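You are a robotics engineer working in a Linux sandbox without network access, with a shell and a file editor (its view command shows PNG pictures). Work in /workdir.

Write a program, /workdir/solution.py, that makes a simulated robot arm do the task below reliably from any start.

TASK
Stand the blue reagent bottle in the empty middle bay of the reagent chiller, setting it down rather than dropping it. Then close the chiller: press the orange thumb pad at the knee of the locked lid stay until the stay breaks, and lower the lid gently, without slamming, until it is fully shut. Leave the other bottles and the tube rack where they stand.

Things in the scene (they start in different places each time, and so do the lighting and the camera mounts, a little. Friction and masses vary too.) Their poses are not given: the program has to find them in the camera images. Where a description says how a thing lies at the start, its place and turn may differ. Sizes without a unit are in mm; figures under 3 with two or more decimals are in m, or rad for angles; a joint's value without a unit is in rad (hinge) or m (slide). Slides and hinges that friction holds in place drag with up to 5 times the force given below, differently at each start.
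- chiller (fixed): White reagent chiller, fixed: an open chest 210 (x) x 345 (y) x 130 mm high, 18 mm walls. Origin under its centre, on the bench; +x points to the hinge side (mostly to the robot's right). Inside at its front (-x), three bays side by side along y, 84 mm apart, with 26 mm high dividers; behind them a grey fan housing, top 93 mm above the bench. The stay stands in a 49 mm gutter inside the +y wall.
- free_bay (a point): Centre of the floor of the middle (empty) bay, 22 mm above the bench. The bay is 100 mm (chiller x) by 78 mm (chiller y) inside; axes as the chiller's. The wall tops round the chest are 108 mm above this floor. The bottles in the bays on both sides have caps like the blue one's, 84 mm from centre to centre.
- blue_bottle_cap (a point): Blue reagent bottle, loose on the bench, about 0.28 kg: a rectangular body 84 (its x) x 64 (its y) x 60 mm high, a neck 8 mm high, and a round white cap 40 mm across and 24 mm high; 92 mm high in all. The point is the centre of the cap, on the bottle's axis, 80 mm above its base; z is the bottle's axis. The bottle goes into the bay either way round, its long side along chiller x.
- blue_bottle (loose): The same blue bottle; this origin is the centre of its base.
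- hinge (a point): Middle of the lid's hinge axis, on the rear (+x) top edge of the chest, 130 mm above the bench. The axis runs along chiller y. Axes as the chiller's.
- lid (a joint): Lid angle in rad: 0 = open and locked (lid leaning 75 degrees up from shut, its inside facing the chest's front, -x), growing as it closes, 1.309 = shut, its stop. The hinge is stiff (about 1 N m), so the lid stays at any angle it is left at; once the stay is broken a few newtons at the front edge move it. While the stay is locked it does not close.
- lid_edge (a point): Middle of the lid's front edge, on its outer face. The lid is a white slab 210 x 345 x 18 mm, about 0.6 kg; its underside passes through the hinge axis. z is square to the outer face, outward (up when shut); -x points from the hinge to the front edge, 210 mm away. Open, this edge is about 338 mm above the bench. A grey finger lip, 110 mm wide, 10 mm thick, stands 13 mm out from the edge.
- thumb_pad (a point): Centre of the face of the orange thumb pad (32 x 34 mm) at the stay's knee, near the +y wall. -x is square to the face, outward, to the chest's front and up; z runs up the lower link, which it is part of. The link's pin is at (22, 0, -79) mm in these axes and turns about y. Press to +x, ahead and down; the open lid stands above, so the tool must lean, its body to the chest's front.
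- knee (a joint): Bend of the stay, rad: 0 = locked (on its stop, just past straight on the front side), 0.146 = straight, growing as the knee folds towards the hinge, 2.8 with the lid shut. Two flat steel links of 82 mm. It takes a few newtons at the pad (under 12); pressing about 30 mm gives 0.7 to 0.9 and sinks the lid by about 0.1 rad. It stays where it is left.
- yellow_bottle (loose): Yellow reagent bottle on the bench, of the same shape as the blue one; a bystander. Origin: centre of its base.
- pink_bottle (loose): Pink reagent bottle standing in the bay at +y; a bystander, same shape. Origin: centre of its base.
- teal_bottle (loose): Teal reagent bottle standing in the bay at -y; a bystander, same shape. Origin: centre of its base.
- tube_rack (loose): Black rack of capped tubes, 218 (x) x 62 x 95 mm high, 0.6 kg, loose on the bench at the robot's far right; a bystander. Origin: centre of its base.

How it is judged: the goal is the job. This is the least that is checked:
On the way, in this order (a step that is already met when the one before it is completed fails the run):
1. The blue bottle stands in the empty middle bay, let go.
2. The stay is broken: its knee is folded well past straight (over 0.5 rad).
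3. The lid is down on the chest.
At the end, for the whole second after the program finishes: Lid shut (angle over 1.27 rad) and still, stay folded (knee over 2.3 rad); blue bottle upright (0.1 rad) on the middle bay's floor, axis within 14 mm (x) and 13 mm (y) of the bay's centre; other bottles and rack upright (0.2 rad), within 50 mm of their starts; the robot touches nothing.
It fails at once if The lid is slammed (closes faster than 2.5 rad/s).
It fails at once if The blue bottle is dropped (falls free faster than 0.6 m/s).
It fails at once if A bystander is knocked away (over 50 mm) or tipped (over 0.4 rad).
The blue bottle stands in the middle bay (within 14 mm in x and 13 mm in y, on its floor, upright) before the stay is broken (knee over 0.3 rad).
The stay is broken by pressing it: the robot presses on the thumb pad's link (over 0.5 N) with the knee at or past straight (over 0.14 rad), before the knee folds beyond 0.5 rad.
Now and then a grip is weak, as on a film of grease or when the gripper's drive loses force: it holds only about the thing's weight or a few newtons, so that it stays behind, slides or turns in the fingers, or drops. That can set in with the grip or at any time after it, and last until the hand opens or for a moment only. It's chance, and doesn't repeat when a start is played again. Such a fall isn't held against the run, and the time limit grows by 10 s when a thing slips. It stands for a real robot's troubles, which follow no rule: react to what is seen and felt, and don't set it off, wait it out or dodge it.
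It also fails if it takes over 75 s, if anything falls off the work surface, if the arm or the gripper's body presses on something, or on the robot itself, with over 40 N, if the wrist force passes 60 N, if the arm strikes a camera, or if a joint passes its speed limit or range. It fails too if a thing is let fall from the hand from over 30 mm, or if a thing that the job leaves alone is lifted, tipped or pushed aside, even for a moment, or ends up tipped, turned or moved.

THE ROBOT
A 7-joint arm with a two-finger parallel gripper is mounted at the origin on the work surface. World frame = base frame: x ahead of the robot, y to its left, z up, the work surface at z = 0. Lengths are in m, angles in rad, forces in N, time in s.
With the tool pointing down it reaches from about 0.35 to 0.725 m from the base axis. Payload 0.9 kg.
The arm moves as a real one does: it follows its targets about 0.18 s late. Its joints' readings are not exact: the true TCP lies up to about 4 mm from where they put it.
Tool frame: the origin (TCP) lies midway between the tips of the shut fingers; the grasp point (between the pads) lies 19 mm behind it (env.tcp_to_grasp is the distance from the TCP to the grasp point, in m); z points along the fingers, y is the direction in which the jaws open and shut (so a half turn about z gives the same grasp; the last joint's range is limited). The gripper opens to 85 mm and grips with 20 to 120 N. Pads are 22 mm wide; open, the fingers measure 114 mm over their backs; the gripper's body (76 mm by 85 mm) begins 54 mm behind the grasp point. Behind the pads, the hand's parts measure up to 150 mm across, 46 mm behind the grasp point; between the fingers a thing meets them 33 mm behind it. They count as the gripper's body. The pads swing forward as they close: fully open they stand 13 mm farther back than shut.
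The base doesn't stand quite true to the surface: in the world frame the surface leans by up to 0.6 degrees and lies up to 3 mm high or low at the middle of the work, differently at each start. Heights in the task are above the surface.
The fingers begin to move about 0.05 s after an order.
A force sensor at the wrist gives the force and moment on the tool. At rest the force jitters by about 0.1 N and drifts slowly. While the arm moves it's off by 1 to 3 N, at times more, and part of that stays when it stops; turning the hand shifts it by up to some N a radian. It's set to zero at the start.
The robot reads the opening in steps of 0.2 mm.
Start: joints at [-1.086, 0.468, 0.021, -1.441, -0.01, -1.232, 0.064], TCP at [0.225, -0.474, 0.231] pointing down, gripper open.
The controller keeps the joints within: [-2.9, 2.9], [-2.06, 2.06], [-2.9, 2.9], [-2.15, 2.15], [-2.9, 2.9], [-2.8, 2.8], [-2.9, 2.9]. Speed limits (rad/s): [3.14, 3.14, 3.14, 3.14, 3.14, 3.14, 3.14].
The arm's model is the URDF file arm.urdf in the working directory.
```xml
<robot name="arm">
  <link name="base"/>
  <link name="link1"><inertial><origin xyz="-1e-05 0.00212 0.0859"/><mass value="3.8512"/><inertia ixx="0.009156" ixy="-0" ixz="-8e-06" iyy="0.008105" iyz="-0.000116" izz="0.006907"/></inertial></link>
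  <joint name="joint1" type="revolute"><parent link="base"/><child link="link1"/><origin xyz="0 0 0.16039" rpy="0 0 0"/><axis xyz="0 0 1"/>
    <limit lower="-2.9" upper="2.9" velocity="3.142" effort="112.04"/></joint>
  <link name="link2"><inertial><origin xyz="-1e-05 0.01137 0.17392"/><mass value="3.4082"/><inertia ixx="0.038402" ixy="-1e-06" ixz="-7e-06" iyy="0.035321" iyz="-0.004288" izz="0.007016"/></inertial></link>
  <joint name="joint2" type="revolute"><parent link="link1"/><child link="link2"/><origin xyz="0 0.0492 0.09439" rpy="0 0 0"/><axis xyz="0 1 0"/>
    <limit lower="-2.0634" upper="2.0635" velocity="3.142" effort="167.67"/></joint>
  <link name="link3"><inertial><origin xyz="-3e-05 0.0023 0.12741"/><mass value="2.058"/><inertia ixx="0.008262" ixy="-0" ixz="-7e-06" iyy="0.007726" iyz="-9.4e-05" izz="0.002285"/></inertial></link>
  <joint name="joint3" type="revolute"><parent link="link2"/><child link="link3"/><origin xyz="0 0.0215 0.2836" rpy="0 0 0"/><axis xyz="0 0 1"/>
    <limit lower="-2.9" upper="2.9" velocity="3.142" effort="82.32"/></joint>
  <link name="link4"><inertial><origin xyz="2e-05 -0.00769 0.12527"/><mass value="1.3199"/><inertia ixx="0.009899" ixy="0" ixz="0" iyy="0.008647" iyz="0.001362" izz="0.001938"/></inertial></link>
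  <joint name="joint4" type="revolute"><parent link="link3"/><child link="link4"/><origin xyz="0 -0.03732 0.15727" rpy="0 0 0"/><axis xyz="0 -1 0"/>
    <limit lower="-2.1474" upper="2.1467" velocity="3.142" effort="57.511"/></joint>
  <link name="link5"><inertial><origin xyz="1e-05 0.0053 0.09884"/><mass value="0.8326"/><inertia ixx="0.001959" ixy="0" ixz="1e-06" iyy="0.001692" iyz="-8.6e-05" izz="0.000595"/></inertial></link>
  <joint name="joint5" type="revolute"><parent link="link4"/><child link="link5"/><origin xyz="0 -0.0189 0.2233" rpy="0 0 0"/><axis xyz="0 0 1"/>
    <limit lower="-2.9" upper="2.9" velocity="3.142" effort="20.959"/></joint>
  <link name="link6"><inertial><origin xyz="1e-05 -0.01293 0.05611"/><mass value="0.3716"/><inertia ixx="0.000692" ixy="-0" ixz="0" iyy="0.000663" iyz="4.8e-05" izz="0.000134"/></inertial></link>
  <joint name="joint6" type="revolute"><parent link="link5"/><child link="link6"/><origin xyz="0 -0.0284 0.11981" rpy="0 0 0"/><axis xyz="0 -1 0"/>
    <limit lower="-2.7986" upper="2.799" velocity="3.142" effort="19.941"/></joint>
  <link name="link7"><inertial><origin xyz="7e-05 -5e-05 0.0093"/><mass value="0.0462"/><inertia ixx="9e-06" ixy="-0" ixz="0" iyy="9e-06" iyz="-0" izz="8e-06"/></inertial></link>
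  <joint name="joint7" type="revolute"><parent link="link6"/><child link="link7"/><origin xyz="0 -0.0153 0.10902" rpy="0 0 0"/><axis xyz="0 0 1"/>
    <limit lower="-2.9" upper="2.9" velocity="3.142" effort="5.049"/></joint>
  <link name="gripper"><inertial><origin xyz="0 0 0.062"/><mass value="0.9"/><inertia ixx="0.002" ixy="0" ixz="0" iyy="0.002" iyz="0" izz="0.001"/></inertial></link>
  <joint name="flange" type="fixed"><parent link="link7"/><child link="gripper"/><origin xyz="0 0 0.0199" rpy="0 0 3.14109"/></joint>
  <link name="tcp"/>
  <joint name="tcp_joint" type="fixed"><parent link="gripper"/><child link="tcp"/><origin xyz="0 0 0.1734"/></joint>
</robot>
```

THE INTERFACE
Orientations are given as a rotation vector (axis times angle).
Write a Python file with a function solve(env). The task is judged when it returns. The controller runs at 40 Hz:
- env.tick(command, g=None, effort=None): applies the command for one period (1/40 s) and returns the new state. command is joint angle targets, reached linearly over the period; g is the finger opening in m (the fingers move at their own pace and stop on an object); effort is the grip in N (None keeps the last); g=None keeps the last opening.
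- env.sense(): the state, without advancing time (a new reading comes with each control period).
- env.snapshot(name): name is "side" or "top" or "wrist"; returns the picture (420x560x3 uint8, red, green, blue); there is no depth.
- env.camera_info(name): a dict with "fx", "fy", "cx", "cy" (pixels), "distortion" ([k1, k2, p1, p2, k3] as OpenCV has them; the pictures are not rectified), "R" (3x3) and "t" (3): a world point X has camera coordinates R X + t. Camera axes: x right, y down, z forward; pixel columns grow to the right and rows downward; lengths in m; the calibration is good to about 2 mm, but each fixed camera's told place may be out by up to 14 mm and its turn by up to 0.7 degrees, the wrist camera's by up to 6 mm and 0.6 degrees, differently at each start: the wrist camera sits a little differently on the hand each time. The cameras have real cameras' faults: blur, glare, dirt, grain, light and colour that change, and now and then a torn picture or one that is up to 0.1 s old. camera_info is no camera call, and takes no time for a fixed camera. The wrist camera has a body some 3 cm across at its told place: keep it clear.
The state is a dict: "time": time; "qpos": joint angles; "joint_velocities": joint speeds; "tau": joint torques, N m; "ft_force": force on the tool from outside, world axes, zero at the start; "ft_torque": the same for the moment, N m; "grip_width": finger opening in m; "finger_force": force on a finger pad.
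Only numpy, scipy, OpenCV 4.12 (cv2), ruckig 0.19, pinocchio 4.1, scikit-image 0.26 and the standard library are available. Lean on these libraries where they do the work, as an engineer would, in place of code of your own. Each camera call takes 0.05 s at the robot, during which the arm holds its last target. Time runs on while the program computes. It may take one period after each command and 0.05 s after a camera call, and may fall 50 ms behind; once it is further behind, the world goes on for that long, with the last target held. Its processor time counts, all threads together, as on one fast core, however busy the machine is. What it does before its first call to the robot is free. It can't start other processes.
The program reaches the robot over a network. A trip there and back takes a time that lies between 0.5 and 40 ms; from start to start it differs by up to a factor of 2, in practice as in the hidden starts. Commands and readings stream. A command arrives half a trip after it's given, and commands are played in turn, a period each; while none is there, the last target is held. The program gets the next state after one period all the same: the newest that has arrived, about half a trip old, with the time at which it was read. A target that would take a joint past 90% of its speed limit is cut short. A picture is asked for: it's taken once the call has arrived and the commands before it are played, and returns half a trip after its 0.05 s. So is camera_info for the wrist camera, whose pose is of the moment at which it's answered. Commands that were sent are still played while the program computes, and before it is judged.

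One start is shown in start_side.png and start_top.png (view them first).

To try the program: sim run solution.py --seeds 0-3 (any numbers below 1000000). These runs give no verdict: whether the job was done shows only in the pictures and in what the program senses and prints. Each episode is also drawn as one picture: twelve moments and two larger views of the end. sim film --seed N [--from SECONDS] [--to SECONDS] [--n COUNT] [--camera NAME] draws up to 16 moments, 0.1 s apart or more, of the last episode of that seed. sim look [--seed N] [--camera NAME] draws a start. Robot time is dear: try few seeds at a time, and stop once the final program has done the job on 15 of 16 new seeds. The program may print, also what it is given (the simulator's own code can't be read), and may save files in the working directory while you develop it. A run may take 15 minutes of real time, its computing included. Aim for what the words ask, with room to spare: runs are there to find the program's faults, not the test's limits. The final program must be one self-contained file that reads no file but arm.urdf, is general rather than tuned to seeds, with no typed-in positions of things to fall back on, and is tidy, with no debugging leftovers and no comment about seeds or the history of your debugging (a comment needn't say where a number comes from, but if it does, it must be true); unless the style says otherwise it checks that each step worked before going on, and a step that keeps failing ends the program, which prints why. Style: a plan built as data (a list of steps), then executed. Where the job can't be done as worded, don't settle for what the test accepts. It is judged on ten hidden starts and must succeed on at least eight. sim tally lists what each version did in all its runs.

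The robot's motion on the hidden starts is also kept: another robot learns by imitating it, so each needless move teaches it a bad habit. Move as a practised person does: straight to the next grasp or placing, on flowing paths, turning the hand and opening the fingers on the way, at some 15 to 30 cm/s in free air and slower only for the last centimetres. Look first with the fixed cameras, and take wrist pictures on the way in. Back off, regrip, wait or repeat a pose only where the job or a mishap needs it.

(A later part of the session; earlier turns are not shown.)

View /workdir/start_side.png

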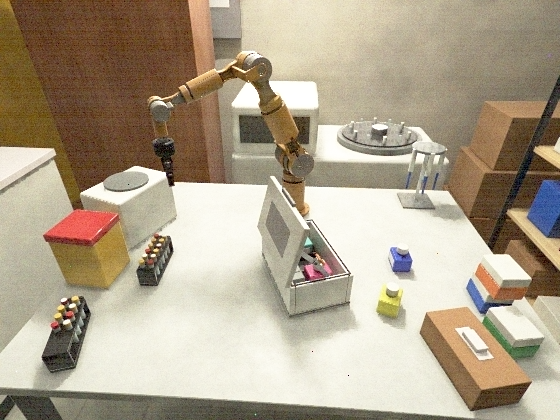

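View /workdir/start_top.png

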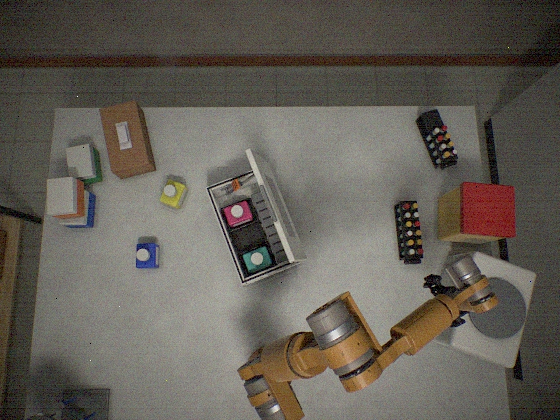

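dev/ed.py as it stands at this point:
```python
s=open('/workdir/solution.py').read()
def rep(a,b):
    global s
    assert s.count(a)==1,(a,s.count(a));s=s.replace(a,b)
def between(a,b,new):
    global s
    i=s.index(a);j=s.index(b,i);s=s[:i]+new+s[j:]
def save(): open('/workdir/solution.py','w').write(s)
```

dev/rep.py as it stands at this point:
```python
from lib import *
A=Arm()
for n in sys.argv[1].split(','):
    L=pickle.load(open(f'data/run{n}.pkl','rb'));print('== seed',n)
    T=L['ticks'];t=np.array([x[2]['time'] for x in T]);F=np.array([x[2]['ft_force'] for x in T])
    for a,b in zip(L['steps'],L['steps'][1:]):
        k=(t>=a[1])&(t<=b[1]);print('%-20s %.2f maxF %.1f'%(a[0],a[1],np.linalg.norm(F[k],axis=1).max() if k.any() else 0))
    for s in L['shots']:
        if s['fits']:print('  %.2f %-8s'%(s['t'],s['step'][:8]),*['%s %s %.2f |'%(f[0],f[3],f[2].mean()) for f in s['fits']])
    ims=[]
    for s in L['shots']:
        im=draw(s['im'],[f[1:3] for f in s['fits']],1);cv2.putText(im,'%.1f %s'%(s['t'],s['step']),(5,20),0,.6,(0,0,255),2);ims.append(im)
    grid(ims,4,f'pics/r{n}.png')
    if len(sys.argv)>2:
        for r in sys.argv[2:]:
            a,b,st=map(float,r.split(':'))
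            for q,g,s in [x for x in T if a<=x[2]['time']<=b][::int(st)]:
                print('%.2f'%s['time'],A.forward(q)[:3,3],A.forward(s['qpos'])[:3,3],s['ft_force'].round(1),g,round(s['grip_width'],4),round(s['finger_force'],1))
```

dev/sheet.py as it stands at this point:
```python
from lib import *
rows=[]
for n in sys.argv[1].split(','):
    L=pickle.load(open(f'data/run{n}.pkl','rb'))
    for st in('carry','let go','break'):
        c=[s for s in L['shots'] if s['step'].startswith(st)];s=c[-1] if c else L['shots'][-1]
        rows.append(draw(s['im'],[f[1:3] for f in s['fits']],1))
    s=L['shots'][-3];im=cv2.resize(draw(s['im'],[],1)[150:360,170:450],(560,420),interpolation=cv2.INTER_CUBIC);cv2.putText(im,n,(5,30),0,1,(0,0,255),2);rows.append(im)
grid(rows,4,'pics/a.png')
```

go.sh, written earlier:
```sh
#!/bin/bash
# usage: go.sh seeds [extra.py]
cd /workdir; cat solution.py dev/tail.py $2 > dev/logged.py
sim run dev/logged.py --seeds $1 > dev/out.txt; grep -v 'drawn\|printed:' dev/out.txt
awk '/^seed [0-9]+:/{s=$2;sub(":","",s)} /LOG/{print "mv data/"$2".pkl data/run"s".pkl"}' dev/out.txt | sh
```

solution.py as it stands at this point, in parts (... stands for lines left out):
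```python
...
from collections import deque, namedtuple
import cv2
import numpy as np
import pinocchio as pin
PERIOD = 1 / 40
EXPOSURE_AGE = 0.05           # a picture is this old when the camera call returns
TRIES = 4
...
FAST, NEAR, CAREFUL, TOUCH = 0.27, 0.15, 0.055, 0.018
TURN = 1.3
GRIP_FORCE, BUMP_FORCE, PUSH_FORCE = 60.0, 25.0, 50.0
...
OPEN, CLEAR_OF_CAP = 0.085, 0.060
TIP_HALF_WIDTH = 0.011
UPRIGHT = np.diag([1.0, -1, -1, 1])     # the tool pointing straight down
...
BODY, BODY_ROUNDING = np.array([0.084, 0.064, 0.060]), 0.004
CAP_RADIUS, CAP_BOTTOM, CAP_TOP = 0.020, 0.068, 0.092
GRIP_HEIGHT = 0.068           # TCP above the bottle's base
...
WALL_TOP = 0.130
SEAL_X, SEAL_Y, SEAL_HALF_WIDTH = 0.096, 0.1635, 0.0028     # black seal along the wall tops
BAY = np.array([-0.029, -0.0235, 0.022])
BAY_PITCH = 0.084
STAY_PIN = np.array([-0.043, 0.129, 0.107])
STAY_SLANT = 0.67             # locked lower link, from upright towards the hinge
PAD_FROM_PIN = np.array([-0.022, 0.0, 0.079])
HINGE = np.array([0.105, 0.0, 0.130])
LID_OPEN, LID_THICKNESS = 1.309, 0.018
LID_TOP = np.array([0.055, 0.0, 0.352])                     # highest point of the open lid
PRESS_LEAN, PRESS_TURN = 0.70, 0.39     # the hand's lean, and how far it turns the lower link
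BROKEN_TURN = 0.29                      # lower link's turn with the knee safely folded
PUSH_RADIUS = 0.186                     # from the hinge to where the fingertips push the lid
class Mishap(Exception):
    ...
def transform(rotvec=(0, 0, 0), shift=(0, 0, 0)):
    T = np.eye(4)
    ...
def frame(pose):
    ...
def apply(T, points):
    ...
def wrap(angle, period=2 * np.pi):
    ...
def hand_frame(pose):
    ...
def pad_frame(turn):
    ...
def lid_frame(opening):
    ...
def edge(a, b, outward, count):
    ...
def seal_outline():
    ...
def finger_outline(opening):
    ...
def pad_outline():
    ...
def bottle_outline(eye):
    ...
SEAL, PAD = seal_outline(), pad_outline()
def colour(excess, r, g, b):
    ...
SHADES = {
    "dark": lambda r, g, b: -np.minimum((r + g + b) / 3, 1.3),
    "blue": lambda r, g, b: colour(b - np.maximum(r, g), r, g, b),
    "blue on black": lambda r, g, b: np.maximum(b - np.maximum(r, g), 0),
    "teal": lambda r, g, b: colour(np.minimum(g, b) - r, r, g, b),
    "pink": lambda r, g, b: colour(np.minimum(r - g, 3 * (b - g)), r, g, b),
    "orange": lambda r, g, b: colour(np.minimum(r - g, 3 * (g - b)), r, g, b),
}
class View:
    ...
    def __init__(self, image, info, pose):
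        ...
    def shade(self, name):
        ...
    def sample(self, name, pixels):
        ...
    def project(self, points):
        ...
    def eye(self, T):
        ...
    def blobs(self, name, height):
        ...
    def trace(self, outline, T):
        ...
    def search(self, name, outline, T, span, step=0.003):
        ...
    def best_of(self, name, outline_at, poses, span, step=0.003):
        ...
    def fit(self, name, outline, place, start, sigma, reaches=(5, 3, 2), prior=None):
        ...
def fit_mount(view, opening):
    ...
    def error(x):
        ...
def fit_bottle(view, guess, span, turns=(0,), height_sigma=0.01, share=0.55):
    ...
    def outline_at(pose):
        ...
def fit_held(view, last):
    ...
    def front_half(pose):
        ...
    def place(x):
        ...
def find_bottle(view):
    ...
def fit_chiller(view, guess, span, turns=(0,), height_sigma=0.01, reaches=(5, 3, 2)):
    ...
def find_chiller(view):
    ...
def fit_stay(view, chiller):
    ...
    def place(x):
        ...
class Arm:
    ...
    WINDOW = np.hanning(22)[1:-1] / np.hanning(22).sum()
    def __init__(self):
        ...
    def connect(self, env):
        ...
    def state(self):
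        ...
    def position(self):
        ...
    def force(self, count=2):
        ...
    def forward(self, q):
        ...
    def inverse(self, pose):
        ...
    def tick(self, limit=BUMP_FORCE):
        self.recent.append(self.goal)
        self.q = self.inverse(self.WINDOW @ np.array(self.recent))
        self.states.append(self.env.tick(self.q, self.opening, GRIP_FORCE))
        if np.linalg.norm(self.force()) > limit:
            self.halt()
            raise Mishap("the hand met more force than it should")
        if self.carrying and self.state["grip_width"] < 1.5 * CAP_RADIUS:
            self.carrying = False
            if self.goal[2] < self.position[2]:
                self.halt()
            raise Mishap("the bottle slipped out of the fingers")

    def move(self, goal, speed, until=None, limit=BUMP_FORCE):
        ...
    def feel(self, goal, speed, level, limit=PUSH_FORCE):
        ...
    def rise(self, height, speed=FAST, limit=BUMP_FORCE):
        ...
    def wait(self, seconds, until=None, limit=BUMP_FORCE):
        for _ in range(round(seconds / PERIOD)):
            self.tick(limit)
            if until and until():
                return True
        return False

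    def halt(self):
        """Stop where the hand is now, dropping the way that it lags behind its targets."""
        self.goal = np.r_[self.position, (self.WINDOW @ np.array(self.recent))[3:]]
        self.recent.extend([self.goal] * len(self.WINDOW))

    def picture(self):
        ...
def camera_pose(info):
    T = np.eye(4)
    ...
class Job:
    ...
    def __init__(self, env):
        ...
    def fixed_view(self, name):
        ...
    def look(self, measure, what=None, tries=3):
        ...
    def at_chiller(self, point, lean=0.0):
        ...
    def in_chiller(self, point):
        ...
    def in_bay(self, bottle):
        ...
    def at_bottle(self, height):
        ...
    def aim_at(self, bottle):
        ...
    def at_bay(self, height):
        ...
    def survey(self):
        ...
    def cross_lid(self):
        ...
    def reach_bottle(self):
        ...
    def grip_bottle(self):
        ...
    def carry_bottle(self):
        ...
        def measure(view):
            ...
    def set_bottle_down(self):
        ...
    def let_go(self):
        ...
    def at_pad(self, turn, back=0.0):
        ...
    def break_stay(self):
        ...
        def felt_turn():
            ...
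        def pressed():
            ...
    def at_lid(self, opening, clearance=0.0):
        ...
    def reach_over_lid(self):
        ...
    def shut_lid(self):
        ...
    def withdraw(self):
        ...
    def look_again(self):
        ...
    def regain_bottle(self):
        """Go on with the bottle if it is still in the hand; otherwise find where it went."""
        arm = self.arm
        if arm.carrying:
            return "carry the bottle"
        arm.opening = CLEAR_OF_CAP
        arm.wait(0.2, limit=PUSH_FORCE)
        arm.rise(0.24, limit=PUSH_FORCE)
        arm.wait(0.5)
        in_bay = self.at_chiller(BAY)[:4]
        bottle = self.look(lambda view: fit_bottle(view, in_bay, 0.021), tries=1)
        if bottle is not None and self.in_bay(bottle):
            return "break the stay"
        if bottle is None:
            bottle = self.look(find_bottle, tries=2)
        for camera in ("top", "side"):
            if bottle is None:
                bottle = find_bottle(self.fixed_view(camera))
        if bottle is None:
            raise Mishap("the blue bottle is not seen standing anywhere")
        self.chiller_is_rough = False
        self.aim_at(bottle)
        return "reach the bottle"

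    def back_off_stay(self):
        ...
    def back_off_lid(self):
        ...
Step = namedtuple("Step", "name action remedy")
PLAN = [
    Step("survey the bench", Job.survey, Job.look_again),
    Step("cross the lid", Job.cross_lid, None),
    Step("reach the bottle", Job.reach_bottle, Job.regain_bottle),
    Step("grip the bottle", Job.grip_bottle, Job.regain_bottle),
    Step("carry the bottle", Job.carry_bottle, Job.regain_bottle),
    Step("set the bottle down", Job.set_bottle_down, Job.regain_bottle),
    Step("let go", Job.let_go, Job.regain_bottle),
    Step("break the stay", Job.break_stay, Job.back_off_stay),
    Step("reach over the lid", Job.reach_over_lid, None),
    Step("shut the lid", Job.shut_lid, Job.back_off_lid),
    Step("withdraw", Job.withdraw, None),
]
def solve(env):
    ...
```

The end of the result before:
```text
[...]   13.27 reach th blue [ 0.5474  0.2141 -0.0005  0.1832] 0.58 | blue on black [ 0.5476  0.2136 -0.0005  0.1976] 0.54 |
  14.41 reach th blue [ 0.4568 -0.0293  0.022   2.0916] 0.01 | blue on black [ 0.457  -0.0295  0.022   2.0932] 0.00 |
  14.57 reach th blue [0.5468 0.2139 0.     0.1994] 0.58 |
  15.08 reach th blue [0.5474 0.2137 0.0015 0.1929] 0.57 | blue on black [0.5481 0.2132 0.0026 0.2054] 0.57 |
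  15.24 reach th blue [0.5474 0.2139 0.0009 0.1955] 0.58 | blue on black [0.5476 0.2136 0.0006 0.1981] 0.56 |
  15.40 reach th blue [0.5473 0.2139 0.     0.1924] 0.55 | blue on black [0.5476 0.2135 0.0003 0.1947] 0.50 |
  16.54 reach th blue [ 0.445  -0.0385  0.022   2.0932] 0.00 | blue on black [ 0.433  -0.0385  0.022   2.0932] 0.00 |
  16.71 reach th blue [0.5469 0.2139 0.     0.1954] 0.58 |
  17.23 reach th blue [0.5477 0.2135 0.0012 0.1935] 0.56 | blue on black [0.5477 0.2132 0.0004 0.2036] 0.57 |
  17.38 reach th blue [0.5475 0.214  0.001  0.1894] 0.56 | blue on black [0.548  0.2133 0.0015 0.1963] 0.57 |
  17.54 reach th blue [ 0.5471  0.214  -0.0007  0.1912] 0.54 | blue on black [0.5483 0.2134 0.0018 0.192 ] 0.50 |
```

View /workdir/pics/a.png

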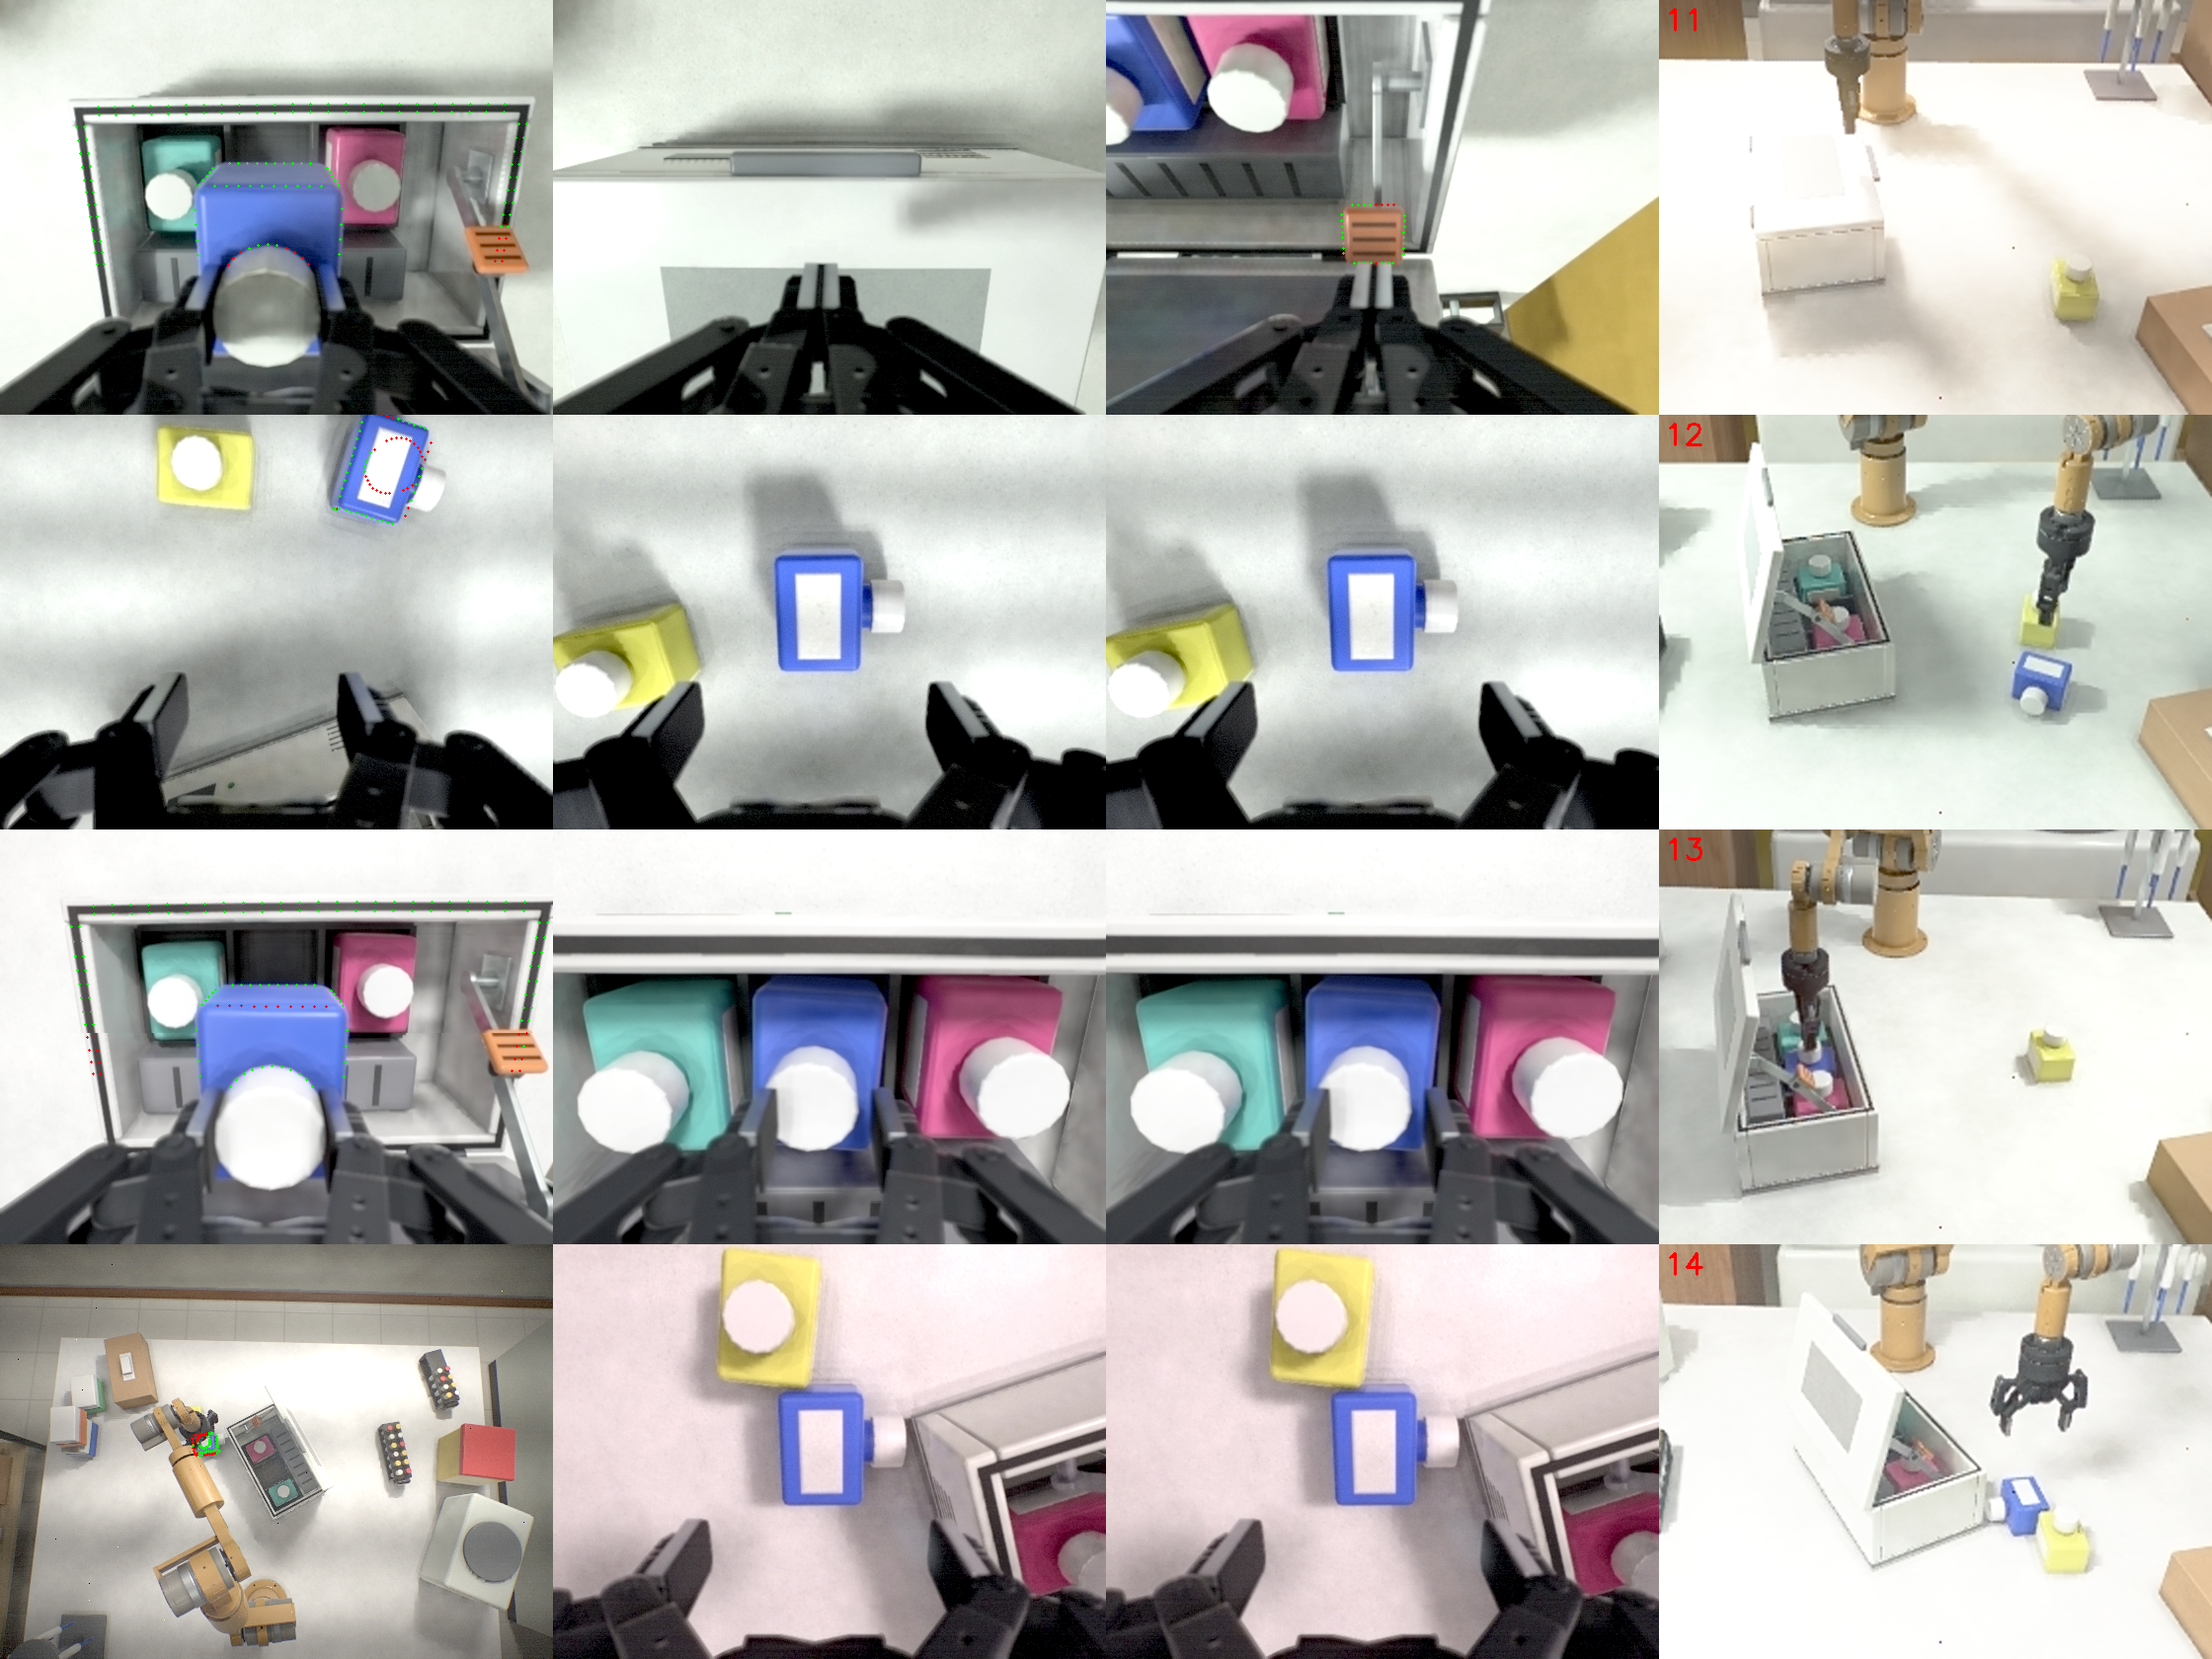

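```bash
cd /workdir/dev; python - <<'E'
from ed import *
between('        if self.carrying and self.state["grip_width"]','    def move','''        if self.carrying and self.state["grip_width"] < 2 * CAP_RADIUS - 0.006:
            self.carrying, self.opening = False, CLEAR_OF_CAP
            if self.goal[2] < self.position[2]:     # do not come down on the fallen bottle
                self.halt(lift=0.02)
            raise Mishap("the bottle slipped out of the fingers")

''')
rep("def halt(self):","def halt(self, lift=0.0):")
rep("np.r_[self.position, (self","np.r_[self.position + (0, 0, lift), (self")
rep("TRIES = 4","TRIES = 3")
rep('''        arm.wait(0.2, limit=PUSH_FORCE)
        arm.rise(0.24, limit=PUSH_FORCE)
''','''        arm.wait(0.2, limit=np.inf)
        arm.rise(0.24, limit=PUSH_FORCE)
''')
rep('''        if arm.carrying:
            return "carry''','''        if arm.carrying:
            arm.wait(0.1, limit=np.inf)
            return "carry''')
save()
E
cd ..; echo set:0.65:0.1:0.044 set:0.85:0.07:0.044 set:0.4:0.1:0.044  carry:0.15:0.04:0.044 > dev/when.txt; rm -rf data/lock*; dev/go.sh 15-18 dev/drop.py;python dev/rep.py 15,16,17,18 | cut -c1-170; python dev/sheet.py 15,16,17,18
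```

View /workdir/pics/a.png

```text
seed 15: ran (20.86 s)
  peaks (forces smoothed over 0.04 s; joint_speed as a share of its limit): {'wrist_N': 23.22, 'joint_speed': 0.45}
    drop at set:0.65:0.1:0.044
    9.3 s, set the bottle down: the bottle slipped out of the fingers
    Done in 19.4 s: the bottle is in its bay and the lid is shut.
    LOG r215500_32180
seed 16: ran (20.04 s)
  peaks (forces smoothed over 0.04 s; joint_speed as a share of its limit): {'wrist_N': 23.63, 'joint_speed': 0.34}
    drop at set:0.4:0.1:0.044
    8.3 s, set the bottle down: the bottle slipped out of the fingers
    Done in 18.6 s: the bottle is in its bay and the lid is shut.
    LOG r215498_32185
seed 17: ran (22.98 s)
  peaks (forces smoothed over 0.04 s; joint_speed as a share of its limit): {'wrist_N': 33.78, 'joint_speed': 0.55}
    drop at carry:0.15:0.04:0.044
    Done in 21.5 s: the bottle is in its bay and the lid is shut.
    LOG r215501_32186
seed 18: ran (22.13 s)
  peaks (forces smoothed over 0.04 s; joint_speed as a share of its limit): {'wrist_N': 26.27, 'joint_speed': 0.48}
    drop at set:0.85:0.07:0.044
    10.3 s, set the bottle down: the bottle slipped out of the fingers
    Done in 20.6 s: the bottle is in its bay and the lid is shut.
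    LOG r215500_32183
4 run
== seed 15
survey the bench     0.00 maxF 0.0
cross the lid        0.00 maxF 3.7
reach the bottle     1.78 maxF 5.6
grip the bottle      4.76 maxF 11.3
carry the bottle     5.43 maxF 21.1
set the bottle down  8.39 maxF 5.1
break the stay       10.35 maxF 23.8
reach over the lid   13.54 maxF 4.7
shut the lid         15.07 maxF 23.9
withdraw             18.27 maxF 23.8
  0.07 survey t dark [ 0.4474 -0.1201  0.     -1.3797] 1.00 | blue [ 0.5235  0.2773 -0.      1.2298] 0.90 |
  0.13 survey t dark [-0.006   0.0001 -0.0027 -0.0003 -0.0025 -0.0017] 1.00 |
  3.87 reach th blue [ 0.5206  0.264  -0.0033  1.2484] 1.00 |
  4.31 reach th blue [ 0.5213  0.2644 -0.0039  1.2493] 0.84 |
  7.97 carry th dark [ 0.4444 -0.1158 -0.003  -1.374 ] 0.93 | blue on black [ 0.0035 -0.0002 -0.0744  0.0002 -0.0171] 0.63 |
  8.39 carry th dark [ 0.4445 -0.1145 -0.0039 -1.3756] 0.92 | blue on black [ 0.0034 -0.0005 -0.0739  0.0028 -0.0123] 0.71 |
  10.35 set the  blue [ 0.4108 -0.0827  0.0173  1.7394] 0.79 |
  13.54 break th orange [0.3548 0.0001] 0.66 |
== seed 16
survey the bench     0.00 maxF 0.0
cross the lid        0.00 maxF 4.8
reach the bottle     2.11 maxF 6.7
grip the bottle      4.58 maxF 10.5
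carry the bottle     5.26 maxF 15.5
set the bottle down  7.62 maxF 6.1
break the stay       9.22 maxF 24.0
reach over the lid   12.48 maxF 6.4
shut the lid         14.26 maxF 20.6
withdraw             17.46 maxF 20.6
  0.07 survey t dark [ 0.5827 -0.0264  0.     -1.2637] 0.99 | blue [0.6092 0.1738 0.     1.7067] 0.87 |
  0.13 survey t dark [-0.0018  0.0037 -0.0012 -0.0013  0.      0.0015] 1.00 |
  3.73 reach th blue [ 0.6135  0.185  -0.0017  1.6876] 1.00 |
  4.13 reach th blue [ 0.6135  0.1841 -0.001   1.6871] 1.00 |
  7.17 carry th dark [ 0.5815 -0.0269  0.0024 -1.2509] 0.94 | blue on black [ 0.0014  0.0001 -0.0668  0.0093 -0.0031] 0.67 |
  7.62 carry th dark [ 0.5813 -0.0261  0.0017 -1.2521] 0.93 | blue on black [ 0.0014 -0.0003 -0.0663  0.0102 -0.0017] 0.65 |
  9.22 set the  blue [ 0.5459 -0.0121  0.0281  1.8719] 0.84 |
  12.48 break th orange [ 0.4075 -0.0015] 0.53 |
== seed 17
survey the bench     0.00 maxF 0.0
cross the lid        0.00 maxF 4.1
reach the bottle     1.44 maxF 4.7
grip the bottle      5.05 maxF 15.5
carry the bottle     5.72 maxF 22.1
set the bottle down  9.14 maxF 9.1
let go               11.24 maxF 10.4
break the stay       12.01 maxF 33.6
reach over the lid   15.30 maxF 4.5
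shut the lid         17.07 maxF 23.1
withdraw             20.38 maxF 22.2
  0.07 survey t dark [ 0.5727 -0.1977 -0.     -1.255 ] 1.00 | blue [ 0.5055  0.3053 -0.      2.5848] 0.86 |
  0.14 survey t dark [-0.0018 -0.0023 -0.0035  0.0002  0.0004  0.0042] 1.00 |
  4.16 reach th blue [ 0.5174  0.2896 -0.0008 -0.5592] 1.00 |
  4.60 reach th blue [ 0.5179  0.2898  0.0003 -0.5587] 1.00 |
  8.70 carry th dark [ 0.5731 -0.1941  0.001  -1.2464] 0.94 | blue on black [ 0.001   0.0001 -0.068  -0.0025 -0.0028] 0.90 |
  9.14 carry th dark [ 0.5724 -0.1943  0.001  -1.2452] 0.94 | blue on black [ 0.0011  0.0003 -0.0675  0.0071 -0.0027] 0.84 |
  12.01 let go   blue [ 0.5408 -0.1748  0.0244  1.8789] 0.78 |
  15.30 break th orange [ 0.3786 -0.0014] 0.91 |
== seed 18
survey the bench     0.00 maxF 0.0
cross the lid        0.00 maxF 3.4
reach the bottle     2.22 maxF 3.3
grip the bottle      4.79 maxF 15.3
carry the bottle     5.47 maxF 21.0
set the bottle down  9.28 maxF 4.9
break the stay       11.47 maxF 25.9
reach over the lid   14.76 maxF 5.7
shut the lid         16.28 maxF 19.4
withdraw             19.53 maxF 19.5
  0.07 survey t dark [ 0.5058  0.0228 -0.     -1.3683] 1.00 | blue [ 0.4812  0.3031 -0.      1.9567] 0.90 |
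  0.14 survey t dark [-0.      0.0043 -0.0018 -0.0015  0.0003  0.0016] 1.00 |
  3.92 reach th blue [ 0.4748  0.2929 -0.0007 -1.1763] 0.95 |
  4.34 reach th blue [ 0.4755  0.2938 -0.0007 -1.178 ] 0.99 |
  8.86 carry th dark [ 0.5036  0.0245  0.0026 -1.3624] 0.93 | blue on black [ 0.0002  0.0006 -0.0676 -0.0073 -0.0088] 0.78 |
  9.28 carry th dark [ 0.5039  0.0248  0.0027 -1.3615] 0.94 | blue on black [ 0.0002  0.0007 -0.0678 -0.0018 -0.014 ] 0.88 |
  11.47 set the  blue [0.4701 0.0489 0.027  1.7322] 0.92 |
  14.76 break th orange [ 0.3566 -0.0011] 0.75 |
```

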